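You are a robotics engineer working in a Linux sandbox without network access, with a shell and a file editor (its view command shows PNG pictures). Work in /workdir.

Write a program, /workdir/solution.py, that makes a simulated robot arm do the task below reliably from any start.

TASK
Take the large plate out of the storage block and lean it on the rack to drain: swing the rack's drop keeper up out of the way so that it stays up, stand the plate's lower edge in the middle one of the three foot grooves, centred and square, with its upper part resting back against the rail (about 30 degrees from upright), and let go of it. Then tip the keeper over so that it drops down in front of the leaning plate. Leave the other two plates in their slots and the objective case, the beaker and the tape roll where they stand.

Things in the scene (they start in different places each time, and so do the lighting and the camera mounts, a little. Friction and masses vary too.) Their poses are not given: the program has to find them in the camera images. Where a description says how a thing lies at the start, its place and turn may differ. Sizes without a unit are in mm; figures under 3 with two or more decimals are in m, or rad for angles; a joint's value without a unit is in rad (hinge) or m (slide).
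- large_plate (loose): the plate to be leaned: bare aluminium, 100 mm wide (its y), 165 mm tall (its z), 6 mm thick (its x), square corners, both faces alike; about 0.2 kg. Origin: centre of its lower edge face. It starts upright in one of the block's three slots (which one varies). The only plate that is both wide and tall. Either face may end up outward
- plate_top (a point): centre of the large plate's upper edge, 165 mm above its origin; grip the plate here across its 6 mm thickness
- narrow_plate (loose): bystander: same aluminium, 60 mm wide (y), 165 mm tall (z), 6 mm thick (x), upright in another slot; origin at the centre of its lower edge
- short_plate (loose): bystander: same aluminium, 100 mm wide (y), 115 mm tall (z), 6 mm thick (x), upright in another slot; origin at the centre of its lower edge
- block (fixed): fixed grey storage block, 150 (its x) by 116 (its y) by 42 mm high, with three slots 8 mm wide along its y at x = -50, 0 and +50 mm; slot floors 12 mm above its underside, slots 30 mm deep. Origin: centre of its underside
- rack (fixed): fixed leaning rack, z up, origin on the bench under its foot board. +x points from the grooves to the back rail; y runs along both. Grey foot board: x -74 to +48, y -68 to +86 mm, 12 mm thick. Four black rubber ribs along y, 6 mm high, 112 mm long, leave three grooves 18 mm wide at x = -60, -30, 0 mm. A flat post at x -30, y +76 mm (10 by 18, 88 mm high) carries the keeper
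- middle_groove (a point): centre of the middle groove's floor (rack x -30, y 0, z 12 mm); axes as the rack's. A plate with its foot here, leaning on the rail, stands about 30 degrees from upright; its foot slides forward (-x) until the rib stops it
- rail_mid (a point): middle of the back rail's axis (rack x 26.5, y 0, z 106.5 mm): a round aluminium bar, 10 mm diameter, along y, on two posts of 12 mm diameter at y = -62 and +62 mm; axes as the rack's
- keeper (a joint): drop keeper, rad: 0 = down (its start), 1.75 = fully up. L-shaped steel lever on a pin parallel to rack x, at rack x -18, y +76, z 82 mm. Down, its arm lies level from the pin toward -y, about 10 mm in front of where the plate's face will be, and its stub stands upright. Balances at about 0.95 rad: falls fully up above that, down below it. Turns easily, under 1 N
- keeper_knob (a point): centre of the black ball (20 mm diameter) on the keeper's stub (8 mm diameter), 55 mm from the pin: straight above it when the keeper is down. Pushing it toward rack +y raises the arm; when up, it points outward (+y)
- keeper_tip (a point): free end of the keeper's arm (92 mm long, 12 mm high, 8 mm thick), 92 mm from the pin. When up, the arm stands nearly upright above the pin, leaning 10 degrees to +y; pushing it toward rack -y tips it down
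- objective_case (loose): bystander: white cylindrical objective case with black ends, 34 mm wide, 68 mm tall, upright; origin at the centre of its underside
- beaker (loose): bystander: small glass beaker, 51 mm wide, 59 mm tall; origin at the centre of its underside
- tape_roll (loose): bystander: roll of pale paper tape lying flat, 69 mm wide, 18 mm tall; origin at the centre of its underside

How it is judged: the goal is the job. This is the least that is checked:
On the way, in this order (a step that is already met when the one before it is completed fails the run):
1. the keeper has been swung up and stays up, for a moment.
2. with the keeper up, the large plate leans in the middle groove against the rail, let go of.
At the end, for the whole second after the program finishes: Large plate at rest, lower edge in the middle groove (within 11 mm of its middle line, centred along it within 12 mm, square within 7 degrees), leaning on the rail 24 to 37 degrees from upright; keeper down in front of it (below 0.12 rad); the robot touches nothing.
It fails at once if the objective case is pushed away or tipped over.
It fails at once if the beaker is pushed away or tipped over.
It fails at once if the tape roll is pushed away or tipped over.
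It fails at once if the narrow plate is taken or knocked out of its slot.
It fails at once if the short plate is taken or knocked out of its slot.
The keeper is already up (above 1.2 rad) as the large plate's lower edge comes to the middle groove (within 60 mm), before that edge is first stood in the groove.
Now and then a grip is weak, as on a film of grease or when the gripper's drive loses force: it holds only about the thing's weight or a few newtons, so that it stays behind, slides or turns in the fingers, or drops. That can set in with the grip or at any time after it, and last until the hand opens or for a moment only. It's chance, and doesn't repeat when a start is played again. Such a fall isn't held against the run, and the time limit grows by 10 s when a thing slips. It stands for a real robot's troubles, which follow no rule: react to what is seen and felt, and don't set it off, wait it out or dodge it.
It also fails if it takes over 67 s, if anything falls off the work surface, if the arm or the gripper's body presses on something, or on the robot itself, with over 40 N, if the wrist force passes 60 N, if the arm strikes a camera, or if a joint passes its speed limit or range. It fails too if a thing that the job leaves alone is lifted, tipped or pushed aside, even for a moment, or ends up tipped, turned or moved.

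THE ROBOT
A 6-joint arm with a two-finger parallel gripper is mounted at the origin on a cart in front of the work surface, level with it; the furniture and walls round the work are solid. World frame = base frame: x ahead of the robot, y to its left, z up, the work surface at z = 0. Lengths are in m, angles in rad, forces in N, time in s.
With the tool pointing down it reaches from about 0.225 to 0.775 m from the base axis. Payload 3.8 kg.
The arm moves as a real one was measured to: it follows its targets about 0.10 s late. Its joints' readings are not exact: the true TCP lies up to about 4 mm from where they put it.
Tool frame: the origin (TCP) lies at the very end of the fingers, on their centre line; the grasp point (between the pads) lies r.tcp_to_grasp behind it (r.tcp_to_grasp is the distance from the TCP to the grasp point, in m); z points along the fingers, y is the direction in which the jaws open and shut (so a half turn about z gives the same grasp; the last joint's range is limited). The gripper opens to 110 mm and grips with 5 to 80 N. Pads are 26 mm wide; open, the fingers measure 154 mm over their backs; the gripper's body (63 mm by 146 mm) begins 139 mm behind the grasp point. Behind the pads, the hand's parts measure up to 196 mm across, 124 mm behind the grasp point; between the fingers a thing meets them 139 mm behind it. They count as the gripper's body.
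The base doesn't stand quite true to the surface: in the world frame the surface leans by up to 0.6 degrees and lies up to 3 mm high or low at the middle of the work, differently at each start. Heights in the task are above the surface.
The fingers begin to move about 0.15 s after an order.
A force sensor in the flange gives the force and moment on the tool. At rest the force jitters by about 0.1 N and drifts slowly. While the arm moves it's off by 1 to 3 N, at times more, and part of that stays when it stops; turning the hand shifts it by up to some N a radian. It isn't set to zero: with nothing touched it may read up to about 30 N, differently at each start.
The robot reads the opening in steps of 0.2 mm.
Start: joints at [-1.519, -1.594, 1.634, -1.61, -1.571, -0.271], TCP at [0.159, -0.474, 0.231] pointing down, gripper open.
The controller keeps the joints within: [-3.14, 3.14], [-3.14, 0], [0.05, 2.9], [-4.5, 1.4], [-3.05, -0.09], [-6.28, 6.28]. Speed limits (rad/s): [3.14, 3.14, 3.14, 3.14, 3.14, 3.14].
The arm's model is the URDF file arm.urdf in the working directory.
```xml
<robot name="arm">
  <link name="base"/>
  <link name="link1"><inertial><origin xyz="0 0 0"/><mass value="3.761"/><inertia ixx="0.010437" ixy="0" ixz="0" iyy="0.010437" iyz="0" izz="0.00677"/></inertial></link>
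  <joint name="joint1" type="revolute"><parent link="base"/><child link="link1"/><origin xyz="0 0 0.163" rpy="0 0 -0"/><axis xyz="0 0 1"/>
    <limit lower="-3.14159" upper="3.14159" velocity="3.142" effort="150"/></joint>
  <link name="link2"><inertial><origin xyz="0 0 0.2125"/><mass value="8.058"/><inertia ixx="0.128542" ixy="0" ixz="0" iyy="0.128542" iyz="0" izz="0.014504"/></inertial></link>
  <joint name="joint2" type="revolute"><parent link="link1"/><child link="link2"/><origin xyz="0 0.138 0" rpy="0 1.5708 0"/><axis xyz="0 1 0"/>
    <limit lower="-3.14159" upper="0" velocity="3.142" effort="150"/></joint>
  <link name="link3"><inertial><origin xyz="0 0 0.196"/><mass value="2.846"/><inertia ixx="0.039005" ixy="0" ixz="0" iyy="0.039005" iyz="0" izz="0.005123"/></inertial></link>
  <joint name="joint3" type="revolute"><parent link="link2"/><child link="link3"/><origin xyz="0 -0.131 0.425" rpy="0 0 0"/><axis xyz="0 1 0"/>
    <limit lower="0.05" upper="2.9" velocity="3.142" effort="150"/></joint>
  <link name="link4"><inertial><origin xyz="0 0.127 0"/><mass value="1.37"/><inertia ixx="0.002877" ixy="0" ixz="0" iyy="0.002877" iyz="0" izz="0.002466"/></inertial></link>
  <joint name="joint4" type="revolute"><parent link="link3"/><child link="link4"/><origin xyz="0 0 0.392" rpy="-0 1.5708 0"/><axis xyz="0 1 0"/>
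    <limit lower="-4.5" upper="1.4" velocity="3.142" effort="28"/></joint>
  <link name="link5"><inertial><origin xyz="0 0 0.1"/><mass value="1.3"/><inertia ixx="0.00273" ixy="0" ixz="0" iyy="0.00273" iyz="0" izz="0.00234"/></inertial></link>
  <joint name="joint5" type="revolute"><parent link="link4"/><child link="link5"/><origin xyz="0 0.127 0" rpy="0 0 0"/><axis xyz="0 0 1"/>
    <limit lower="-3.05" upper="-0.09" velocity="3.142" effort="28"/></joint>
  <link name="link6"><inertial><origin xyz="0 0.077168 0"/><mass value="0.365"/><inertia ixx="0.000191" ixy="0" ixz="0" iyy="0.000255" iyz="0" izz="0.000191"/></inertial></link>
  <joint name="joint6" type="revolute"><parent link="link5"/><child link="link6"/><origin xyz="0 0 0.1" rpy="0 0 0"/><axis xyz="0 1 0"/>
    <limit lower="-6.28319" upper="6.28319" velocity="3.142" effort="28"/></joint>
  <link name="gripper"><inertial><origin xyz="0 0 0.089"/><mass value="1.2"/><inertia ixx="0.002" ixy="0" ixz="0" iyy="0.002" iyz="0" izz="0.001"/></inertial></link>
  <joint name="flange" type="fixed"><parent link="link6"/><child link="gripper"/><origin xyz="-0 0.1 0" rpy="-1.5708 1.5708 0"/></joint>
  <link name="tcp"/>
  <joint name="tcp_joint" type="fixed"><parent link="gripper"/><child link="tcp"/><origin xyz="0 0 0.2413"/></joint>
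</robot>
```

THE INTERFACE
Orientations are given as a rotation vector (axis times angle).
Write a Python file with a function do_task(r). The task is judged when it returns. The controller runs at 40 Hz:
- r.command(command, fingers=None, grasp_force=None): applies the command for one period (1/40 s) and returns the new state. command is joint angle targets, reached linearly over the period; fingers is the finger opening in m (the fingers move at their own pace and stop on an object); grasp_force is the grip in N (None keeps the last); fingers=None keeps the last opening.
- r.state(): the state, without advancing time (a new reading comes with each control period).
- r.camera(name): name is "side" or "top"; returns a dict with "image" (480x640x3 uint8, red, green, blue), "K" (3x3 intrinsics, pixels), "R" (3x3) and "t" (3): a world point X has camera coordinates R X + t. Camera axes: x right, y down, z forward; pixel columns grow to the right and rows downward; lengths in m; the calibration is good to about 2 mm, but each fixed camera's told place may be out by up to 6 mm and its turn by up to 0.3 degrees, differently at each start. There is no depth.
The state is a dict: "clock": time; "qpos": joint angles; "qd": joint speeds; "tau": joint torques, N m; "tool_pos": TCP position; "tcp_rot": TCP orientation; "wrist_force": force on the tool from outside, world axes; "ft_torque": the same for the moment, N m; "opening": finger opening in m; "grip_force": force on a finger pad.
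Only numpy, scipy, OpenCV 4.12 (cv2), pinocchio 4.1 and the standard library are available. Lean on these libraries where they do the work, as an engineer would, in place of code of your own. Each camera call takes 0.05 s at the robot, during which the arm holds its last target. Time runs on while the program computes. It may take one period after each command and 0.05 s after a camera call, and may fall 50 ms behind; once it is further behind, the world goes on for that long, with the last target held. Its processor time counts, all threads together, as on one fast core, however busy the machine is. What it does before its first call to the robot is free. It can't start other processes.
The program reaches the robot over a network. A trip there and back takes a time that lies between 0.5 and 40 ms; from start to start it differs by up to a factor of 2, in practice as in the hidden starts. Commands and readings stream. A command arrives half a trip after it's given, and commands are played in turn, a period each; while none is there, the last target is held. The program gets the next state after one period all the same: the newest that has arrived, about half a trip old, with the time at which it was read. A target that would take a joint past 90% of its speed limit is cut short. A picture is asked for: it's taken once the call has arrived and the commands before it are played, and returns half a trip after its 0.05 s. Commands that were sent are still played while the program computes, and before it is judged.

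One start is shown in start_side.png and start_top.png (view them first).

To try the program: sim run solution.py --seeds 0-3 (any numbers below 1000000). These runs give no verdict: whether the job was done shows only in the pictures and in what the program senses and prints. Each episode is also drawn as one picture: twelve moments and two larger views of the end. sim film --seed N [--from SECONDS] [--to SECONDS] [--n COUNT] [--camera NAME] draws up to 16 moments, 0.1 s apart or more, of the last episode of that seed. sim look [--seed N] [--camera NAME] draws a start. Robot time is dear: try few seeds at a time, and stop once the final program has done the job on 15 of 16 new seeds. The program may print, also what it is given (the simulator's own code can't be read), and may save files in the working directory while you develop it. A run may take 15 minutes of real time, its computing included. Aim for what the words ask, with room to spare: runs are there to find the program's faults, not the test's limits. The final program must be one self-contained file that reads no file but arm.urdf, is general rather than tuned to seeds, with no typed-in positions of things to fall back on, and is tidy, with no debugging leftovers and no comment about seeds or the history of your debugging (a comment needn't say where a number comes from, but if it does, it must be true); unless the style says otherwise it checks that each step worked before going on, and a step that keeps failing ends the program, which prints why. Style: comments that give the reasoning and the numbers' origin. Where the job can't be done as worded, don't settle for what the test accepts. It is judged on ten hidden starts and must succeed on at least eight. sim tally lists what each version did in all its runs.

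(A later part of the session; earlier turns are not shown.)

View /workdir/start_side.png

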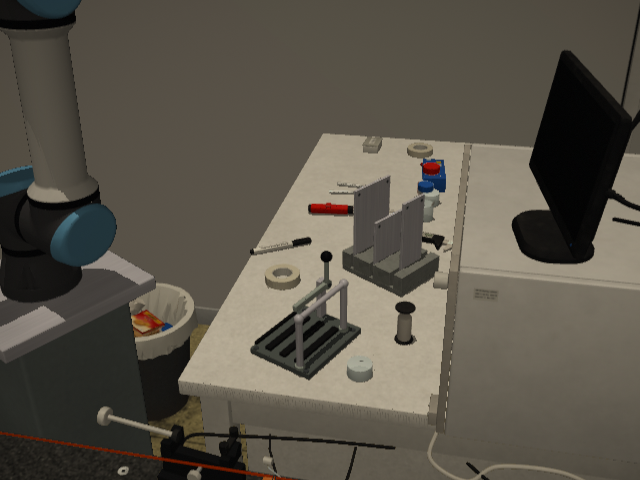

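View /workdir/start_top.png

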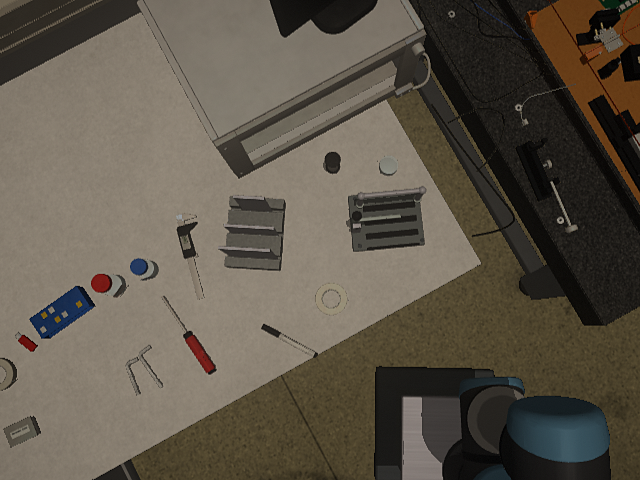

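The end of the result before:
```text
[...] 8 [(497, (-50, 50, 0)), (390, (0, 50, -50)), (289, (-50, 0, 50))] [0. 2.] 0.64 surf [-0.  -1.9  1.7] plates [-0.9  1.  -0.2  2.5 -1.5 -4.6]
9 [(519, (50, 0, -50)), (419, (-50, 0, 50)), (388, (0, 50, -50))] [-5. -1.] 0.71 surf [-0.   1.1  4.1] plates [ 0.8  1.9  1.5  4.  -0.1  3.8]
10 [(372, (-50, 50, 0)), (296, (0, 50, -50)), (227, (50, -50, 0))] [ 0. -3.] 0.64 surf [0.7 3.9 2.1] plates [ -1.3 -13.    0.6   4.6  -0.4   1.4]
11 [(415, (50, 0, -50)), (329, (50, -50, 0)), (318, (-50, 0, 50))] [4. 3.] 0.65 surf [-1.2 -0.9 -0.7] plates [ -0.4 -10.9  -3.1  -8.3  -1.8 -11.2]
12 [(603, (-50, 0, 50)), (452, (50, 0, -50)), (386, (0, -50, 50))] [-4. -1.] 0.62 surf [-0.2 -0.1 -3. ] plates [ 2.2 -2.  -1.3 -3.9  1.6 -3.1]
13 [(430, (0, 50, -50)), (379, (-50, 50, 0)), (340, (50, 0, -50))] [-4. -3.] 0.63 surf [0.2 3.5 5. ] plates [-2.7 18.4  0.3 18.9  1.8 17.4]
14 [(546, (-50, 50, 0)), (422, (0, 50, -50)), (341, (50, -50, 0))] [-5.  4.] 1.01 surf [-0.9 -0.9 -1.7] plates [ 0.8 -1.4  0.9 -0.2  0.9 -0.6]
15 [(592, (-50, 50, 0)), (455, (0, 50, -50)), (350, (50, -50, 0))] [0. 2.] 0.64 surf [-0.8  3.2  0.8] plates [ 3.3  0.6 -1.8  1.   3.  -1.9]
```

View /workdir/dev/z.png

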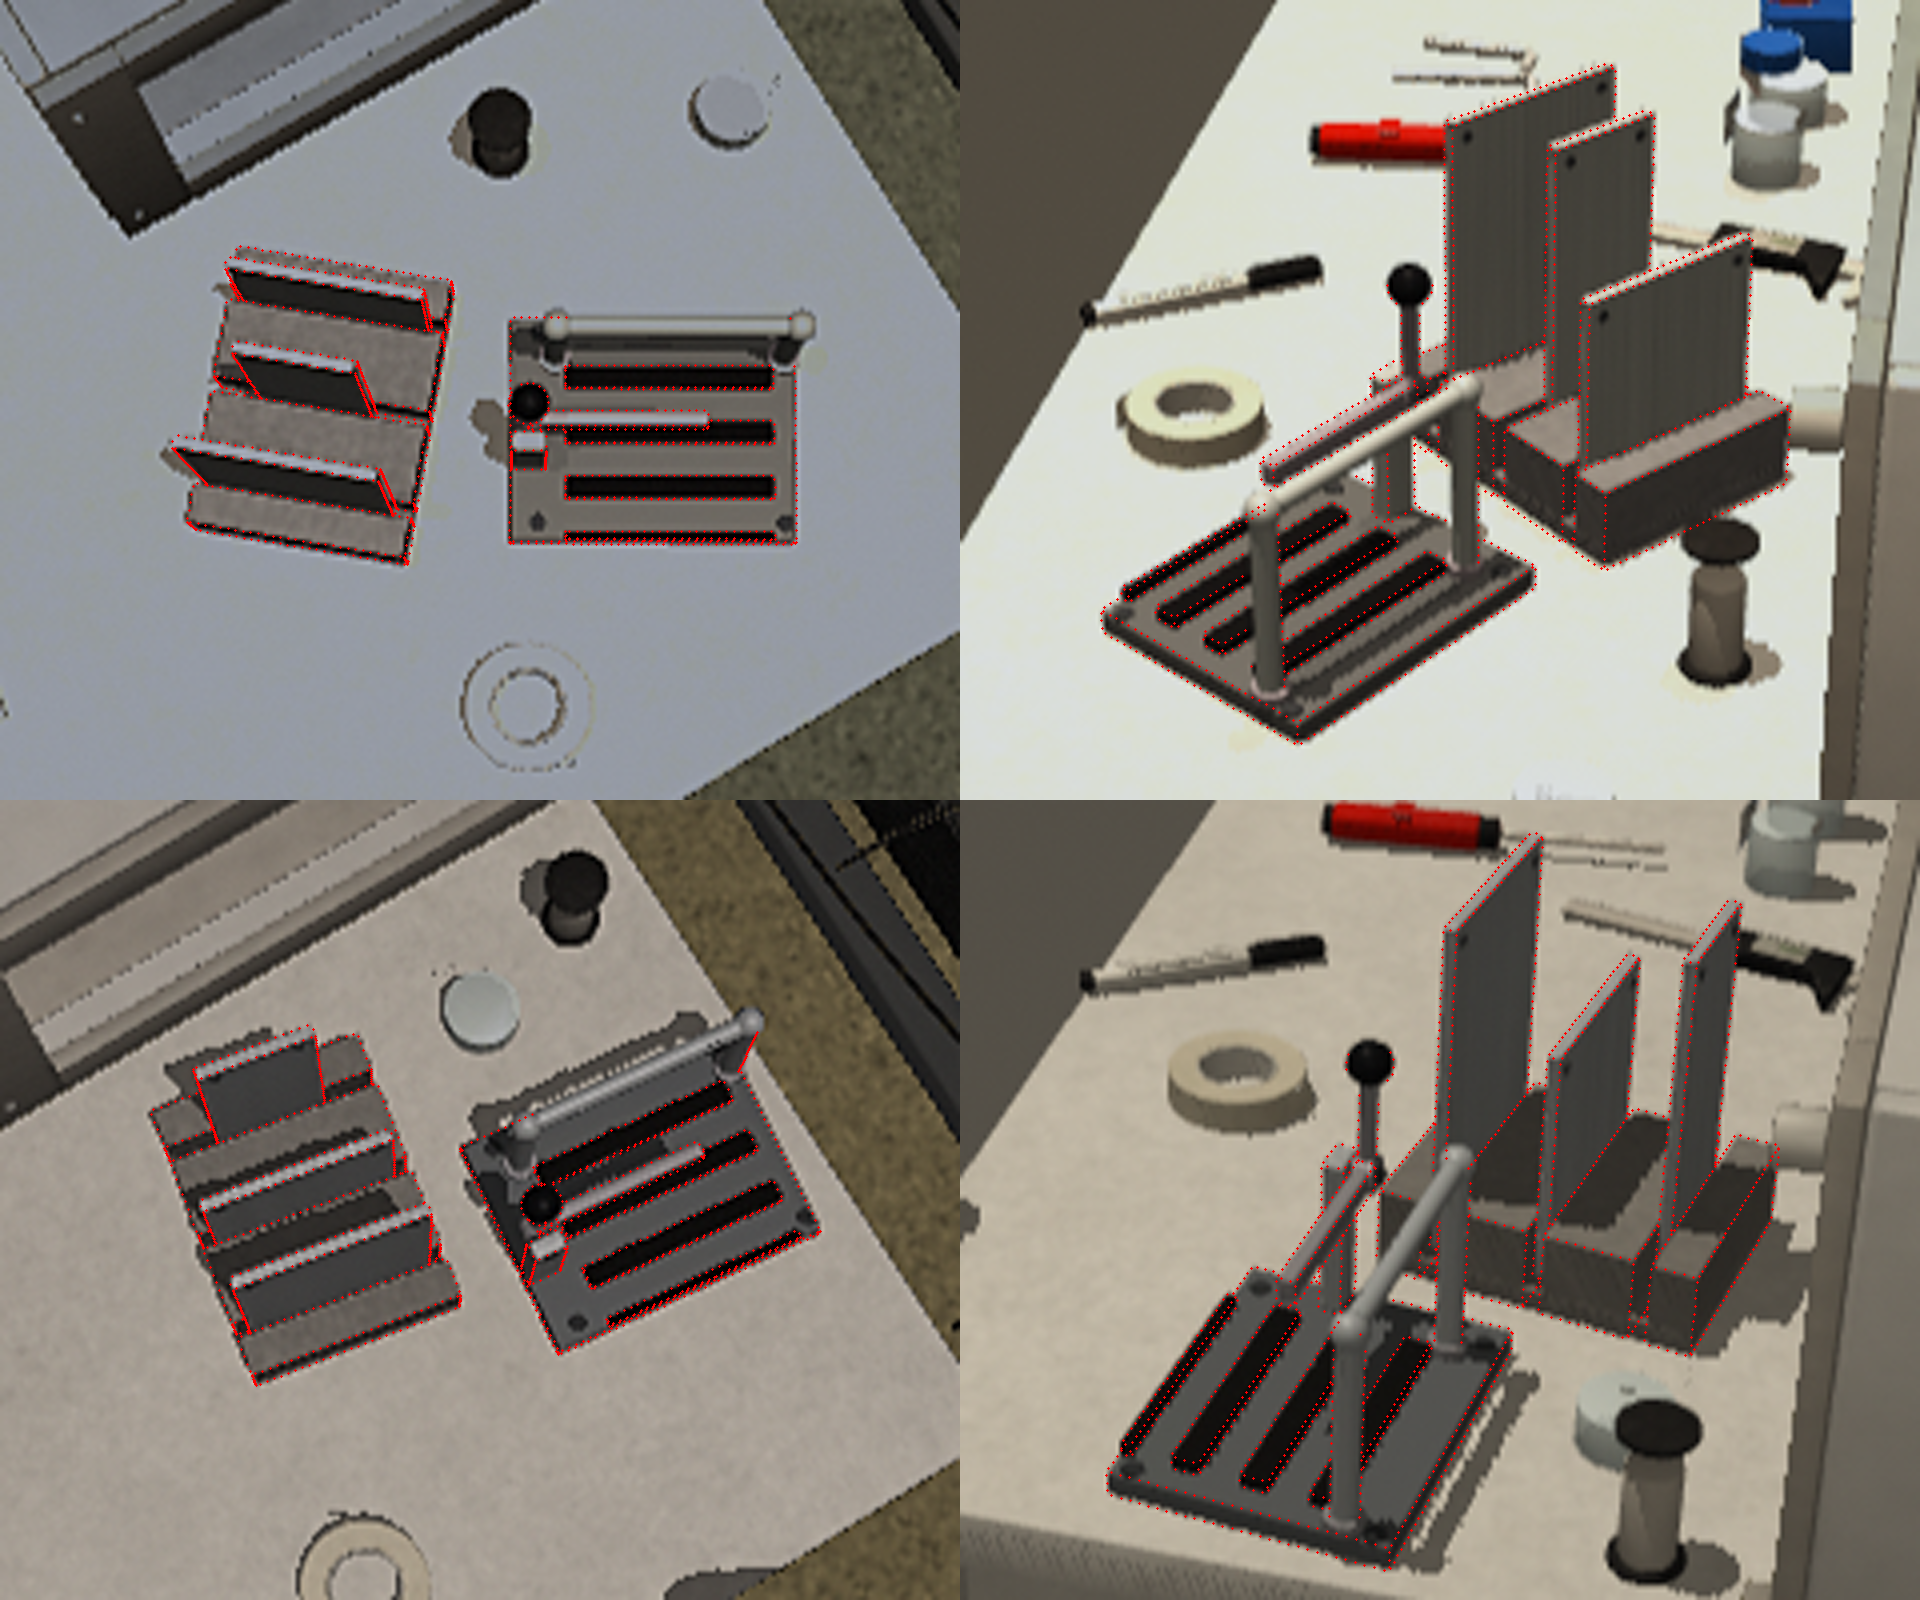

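```bash
cd /workdir; cat > dev/arm.py <<'E'
import pinocchio as pin
DT=1/40
MODEL=pin.buildModelFromUrdf("arm.urdf"); DATA=MODEL.createData(); TCP=MODEL.getFrameId("tcp")
def fk(q):
    pin.framesForwardKinematics(MODEL,DATA,np.asarray(q,float)); return DATA.oMf[TCP].homogeneous.copy()
def ik(T,q):
    q=np.array(q,float)
    for _ in range(60):
        e=pin.log6(pin.SE3(inv(fk(q))@T)).vector
        if np.abs(e).max()<1e-6: return q
        J=pin.computeFrameJacobian(MODEL,DATA,q,TCP)
        d=np.linalg.solve(J.T@J+1e-6*np.eye(6),J.T@e); q+=d*min(1,0.3/np.abs(d).max())
    raise RuntimeError("unreachable")
def blend(A,B,s):
    T=A@pose(rotvec=s*pin.log3(A[:3,:3].T@B[:3,:3])); T[:3,3]=A[:3,3]+s*(B[:3,3]-A[:3,3]); return T
def ease(n):
    s=np.arange(1,n+1)/n; return s**3*(10-15*s+6*s*s)
DOWN=np.array([[0,1,0,0],[1,0,0,0],[0,0,-1,0],[0,0,0,1.]])
class Arm:
    def __init__(s,r): s.r=r; s.s=r.state(); s.q=np.array(s.s['qpos']); s.log=[]
    def step(s,q=None,**k):
        if q is not None: s.q=q
        s.s=s.r.command(s.q,**k); s.log.append((s.s,fk(s.q))); return s.s
    def wait(s,t,**k):
        return np.mean([s.step(**k)['wrist_force'] for _ in range(round(t/DT))],0)
    def joint(s,q,t,**k):
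        a=s.q.copy()
        for u in ease(round(t/DT)): s.step(a+u*(q-a),**k)
    def line(s,T,t,**k):
        A=fk(s.q)
        for u in ease(round(t/DT)): s.step(ik(blend(A,T,u),s.q),**k)
    def touch(s,d,v,far,f=3):
        s.wait(.3); f0=s.wait(.15); A=fk(s.q); n=len(s.log)
        for i in range(int(far/v/DT)):
            s.step(ik(pose(d*v*DT*i)@A,s.q))
            if (f0-s.s['wrist_force'])@d>f: break
        P=fk(s.s['qpos']); s.wait(.3); s.line(A,.5)
        print('touch');print(np.array([[(fk(a['qpos'])[:3,3]-A[:3,3])@d*1e3,(T[:3,3]-A[:3,3])@d*1e3,(f0-a['wrist_force'])@d] for a,T in s.log[n+i-8:n+i+12]]).T)
        return P
E
cat > dev/e1b.py <<'E'
import pickle
np.set_printoptions(precision=1,suppress=True,linewidth=200)
def do_task(r):
    a=Arm(r); shots=[]
    def shot(): shots.append((r.camera('top'),r.camera('side'),r.state()))
    shot(); V=[View(shots[0][0]),View(shots[0][1])]
    x,(cams,bodies),res,du=survey(V); R=bodies[0][1]
    print('t',r.state()['clock'])
    T=R@shift(26.5,0,260)@DOWN
    g=a.q.copy(); g[0]=0.1
    qs=[ik(T@turn(z=k),g) for k in(0,np.pi)]; print(np.array(qs)*100)
    a.joint(qs[0],2.5); a.wait(.3); shot()
    a.wait(1.2,fingers=0.03); shot()
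    a.line(R@shift(26.5,0,260)@turn(z=.8)@DOWN,1,fingers=0.0);a.wait(.3); shot()
    a.line(R@shift(26.5,0,125)@DOWN,1.5)
    P=a.touch(-R[:3,2],.008,.03); print((inv(R)@P)[:3,3]*1e3)
    a.wait(.8,fingers=.036)
    a.line(R@shift(26.5,0,98)@DOWN,.8);shot()
    P=a.touch(R[:3,0],.008,.03); print((inv(R)@P)[:3,3]*1e3,a.s['opening']*1e3)
    P=a.touch(-R[:3,0],.015,.03); print((inv(R)@P)[:3,3]*1e3,a.s['opening']*1e3)
    a.line(R@shift(26.5,0,180)@DOWN,.8)
    a.line(R@shift(32,0,160)@turn(y=.52)@DOWN,1.5);a.wait(.3);shot()
    pickle.dump((shots,cams,bodies,a.log),open('dev/e1.pkl','wb'))
E
cat dev/vis.py dev/arm.py dev/e1b.py > dev/e1.py; sim run dev/e1.py --seeds 14
cat > dev/t3.py <<'E'
import sys,pickle; sys.path.insert(0,'dev')
from e1 import *
shots,cams,bodies,log=pickle.load(open('dev/e1.pkl','rb'))
cv2.imwrite('dev/z.png',np.vstack([np.hstack([shots[i][c]['image'][:,:,::-1] for i in ii]) for ii in ((1,2,3),(0,4,5)) for c in (0,1)]))
E
python3 dev/t3.py
```

View /workdir/dev/z.png

```text
seed 14: ran (22.43 s, 0.95 s of it while the program computed)
  peaks (forces smoothed over 0.04 s; joint_speed as a share of its limit): {'wrist_N': 10.97, 'joint_speed': 0.46}
  printed:
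    t 1.05
    [[   9.1 -127.   118.9 -149.2 -157.2  124.8]
     [   9.1 -127.   118.9 -149.2 -157.2 -189.4]]
    touch
    [[12.5 12.7 12.9 13.1 13.3 13.4 13.6 13.7 13.8 14.  14.1 14.1 14.2 14.2 14.2 14.2 14.2 14.2 14.2 14.2]
     [13.2 13.4 13.6 13.8 14.  14.2 14.4 14.6 14.8 14.8 14.8 14.8 14.8 14.8 14.8 14.8 14.8 14.8 14.8 14.8]
     [ 0.  -0.7 -0.3 -0.3 -0.3  1.1  2.4  3.   3.8  5.1  5.9  6.3  6.3  6.5  6.3  6.4  6.8  6.5  6.4  6.4]]
    [ 26.6  -0.  111.2]
    touch
    [[12.7 12.9 13.1 13.3 13.4 13.6 13.7 13.8 14.  14.1 14.2 14.3 14.3 14.3 14.3 14.3 14.3 14.3 14.3 14.3]
     [13.4 13.6 13.8 14.  14.2 14.4 14.6 14.8 15.  15.  15.  15.  15.  15.  15.  15.  15.  15.  15.  15. ]
     [ 0.3  0.6  0.5  1.1  1.6  1.9  2.5  2.8  3.4  4.3  5.2  5.8  6.3  6.2  6.6  6.4  6.3  6.7  6.4  6.5]]
    [40.5 -0.  97.9] 36.051
    touch
    [[11.  11.4 11.8 12.1 12.5 12.9 13.3 13.6 13.8 14.  14.2 14.3 14.3 14.3 14.3 14.3 14.4 14.4 14.4 14.4]
     [12.4 12.8 13.1 13.5 13.9 14.3 14.6 15.  15.4 15.4 15.4 15.4 15.4 15.4 15.4 15.4 15.4 15.4 15.4 15.4]
     [ 0.1  0.2 -0.   0.5  0.1  0.1  0.6  2.   3.3  4.9  7.2  8.6  9.4  9.7  9.8  9.9  9.9  9.8  9.8  9.8]]
    [12.7 -0.  98.1] 36.051
seed 14 drawn, picture: /workdir/pics/film_19_14.png
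1 run
```

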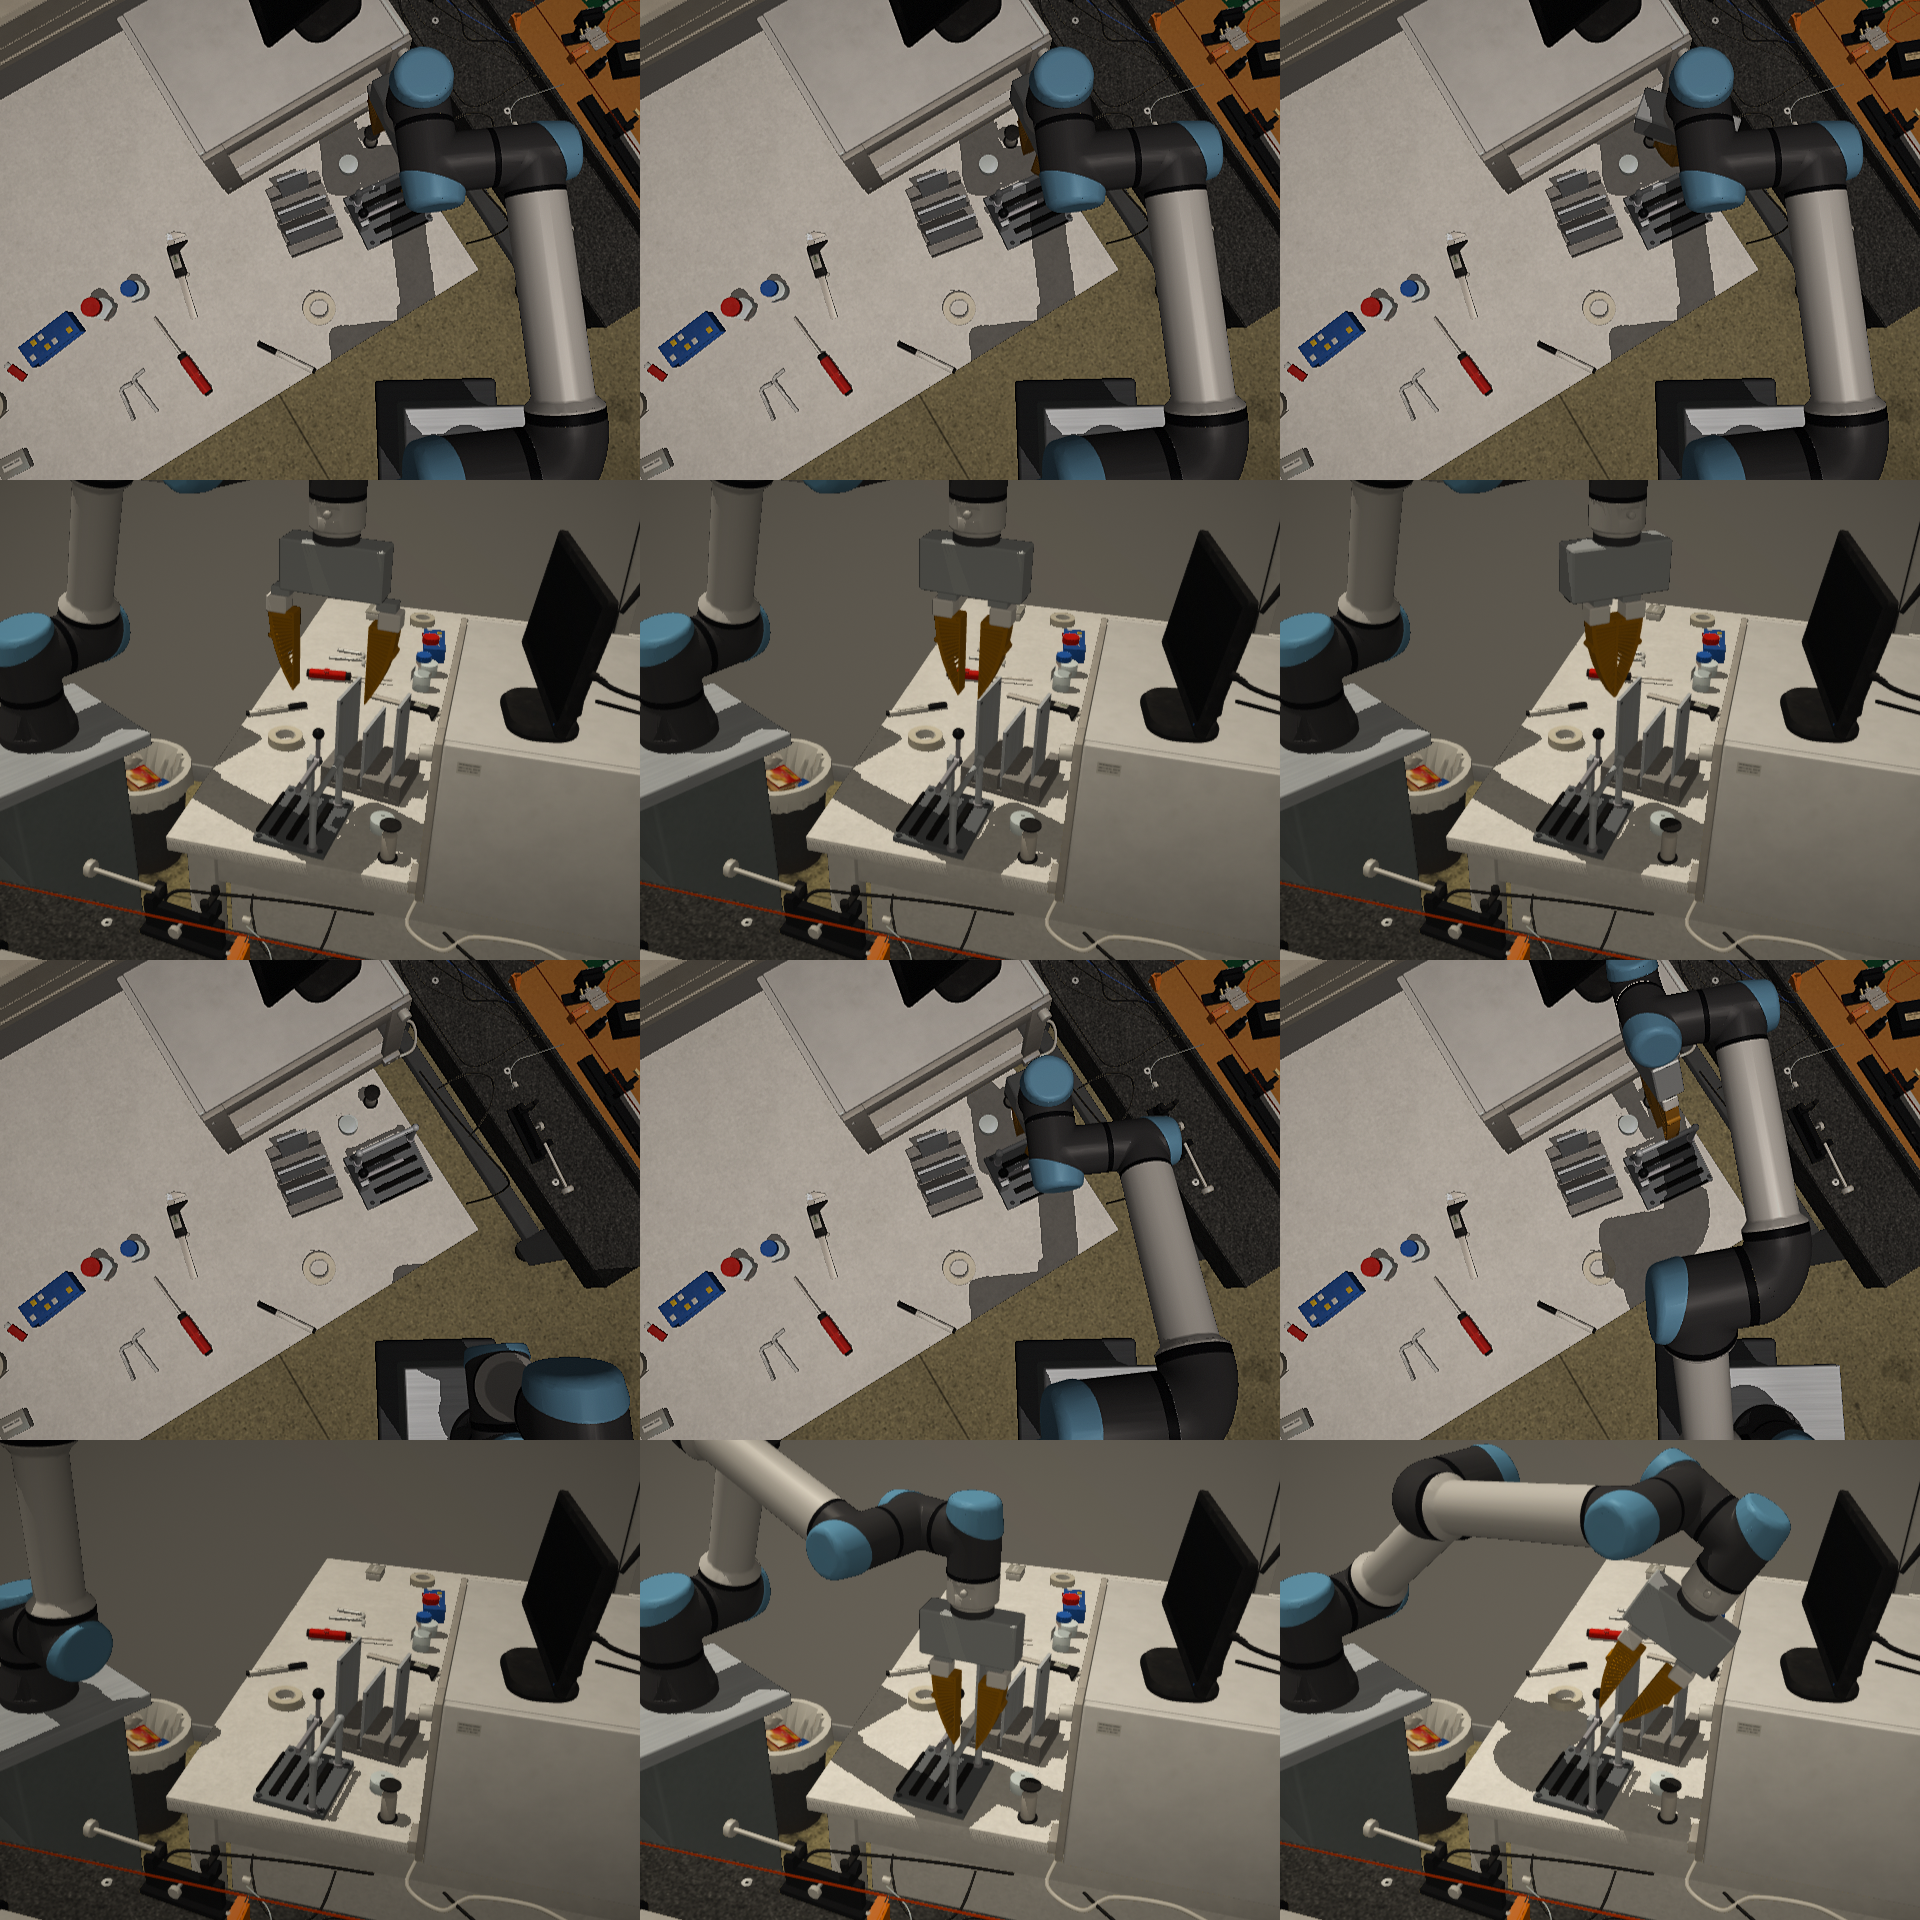

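```bash
cd /workdir; cat > dev/t3.py <<'E'
import sys,pickle; sys.path.insert(0,'dev')
from e1 import *
shots,cams,bodies,log=pickle.load(open('dev/e1.pkl','rb'))
ims=[]
for i in (1,3,4,5):
    v=View(shots[i][1]); T=fk(shots[i][2]['qpos']); o=shots[i][2]['opening']*500
    m=[solid('box',(-31.5,31.5),(-73,73),(-230,-158))]
    for s in(-1,1):
        m+=[solid('box',(-13,13),sorted((s*o,s*(o+22))),(-38,0)),solid('box',(-13,13),sorted((s*o,s*(o+43))),(-143,-125))]
    c=v.project(apply(T,np.array([0,0,-.1])),cams[1])
    ims.append(draw(v,[(m,T)],cams[1],box=(int(c[0]-90),int(c[1]-95),180,190),k=5))
cv2.imwrite('dev/z.png',np.vstack([np.hstack(ims[:2]),np.hstack(ims[2:])]))
V=[View(shots[0][0]),View(shots[0][1])]
def tri(a,b):
    P=cv2.triangulatePoints(V[0].K@cams[0][:3],V[1].K@cams[1][:3],np.array(a,float)[:,None],np.array(b,float)[:,None]); X=P[:3,0]/P[3]
    print(X*1e3,V[0].project(X,cams[0]),V[1].project(X,cams[1]))
tri((202,158),(464,139)); tri((410,42),(443,263))
def onz(c,uv,z):
    d=inv(cams[c])[:3,:3]@inv(V[c].K)@np.r_[uv,1]; e=V[c].eye(cams[c]); return (e+d*(z-e[2])/d[2])*1e3
print([onz(0,p,0) for p in ((229,192),(477,268),(376,72),(130,480),(371,101),(347,164),(319,307))])
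E
python3 dev/t3.py
```

View /workdir/dev/z.png

```text
[605.2 525.8 284.7] [202.3 158.3] [464.3 138.9]
[817.2 160.6 284.4] [407.2  38.8] [438.2 263.8]
[array([610.1, 521.4,   0. ]), array([433.2,  -4.5,   0. ]), array([875. , 195.2,   0. ]), array([ 17.1, 722.4,   0. ]), array([808.1, 208.4,   0. ]), array([666.4, 265. ,   0. ]), array([358.2, 332.1,   0. ])]
```

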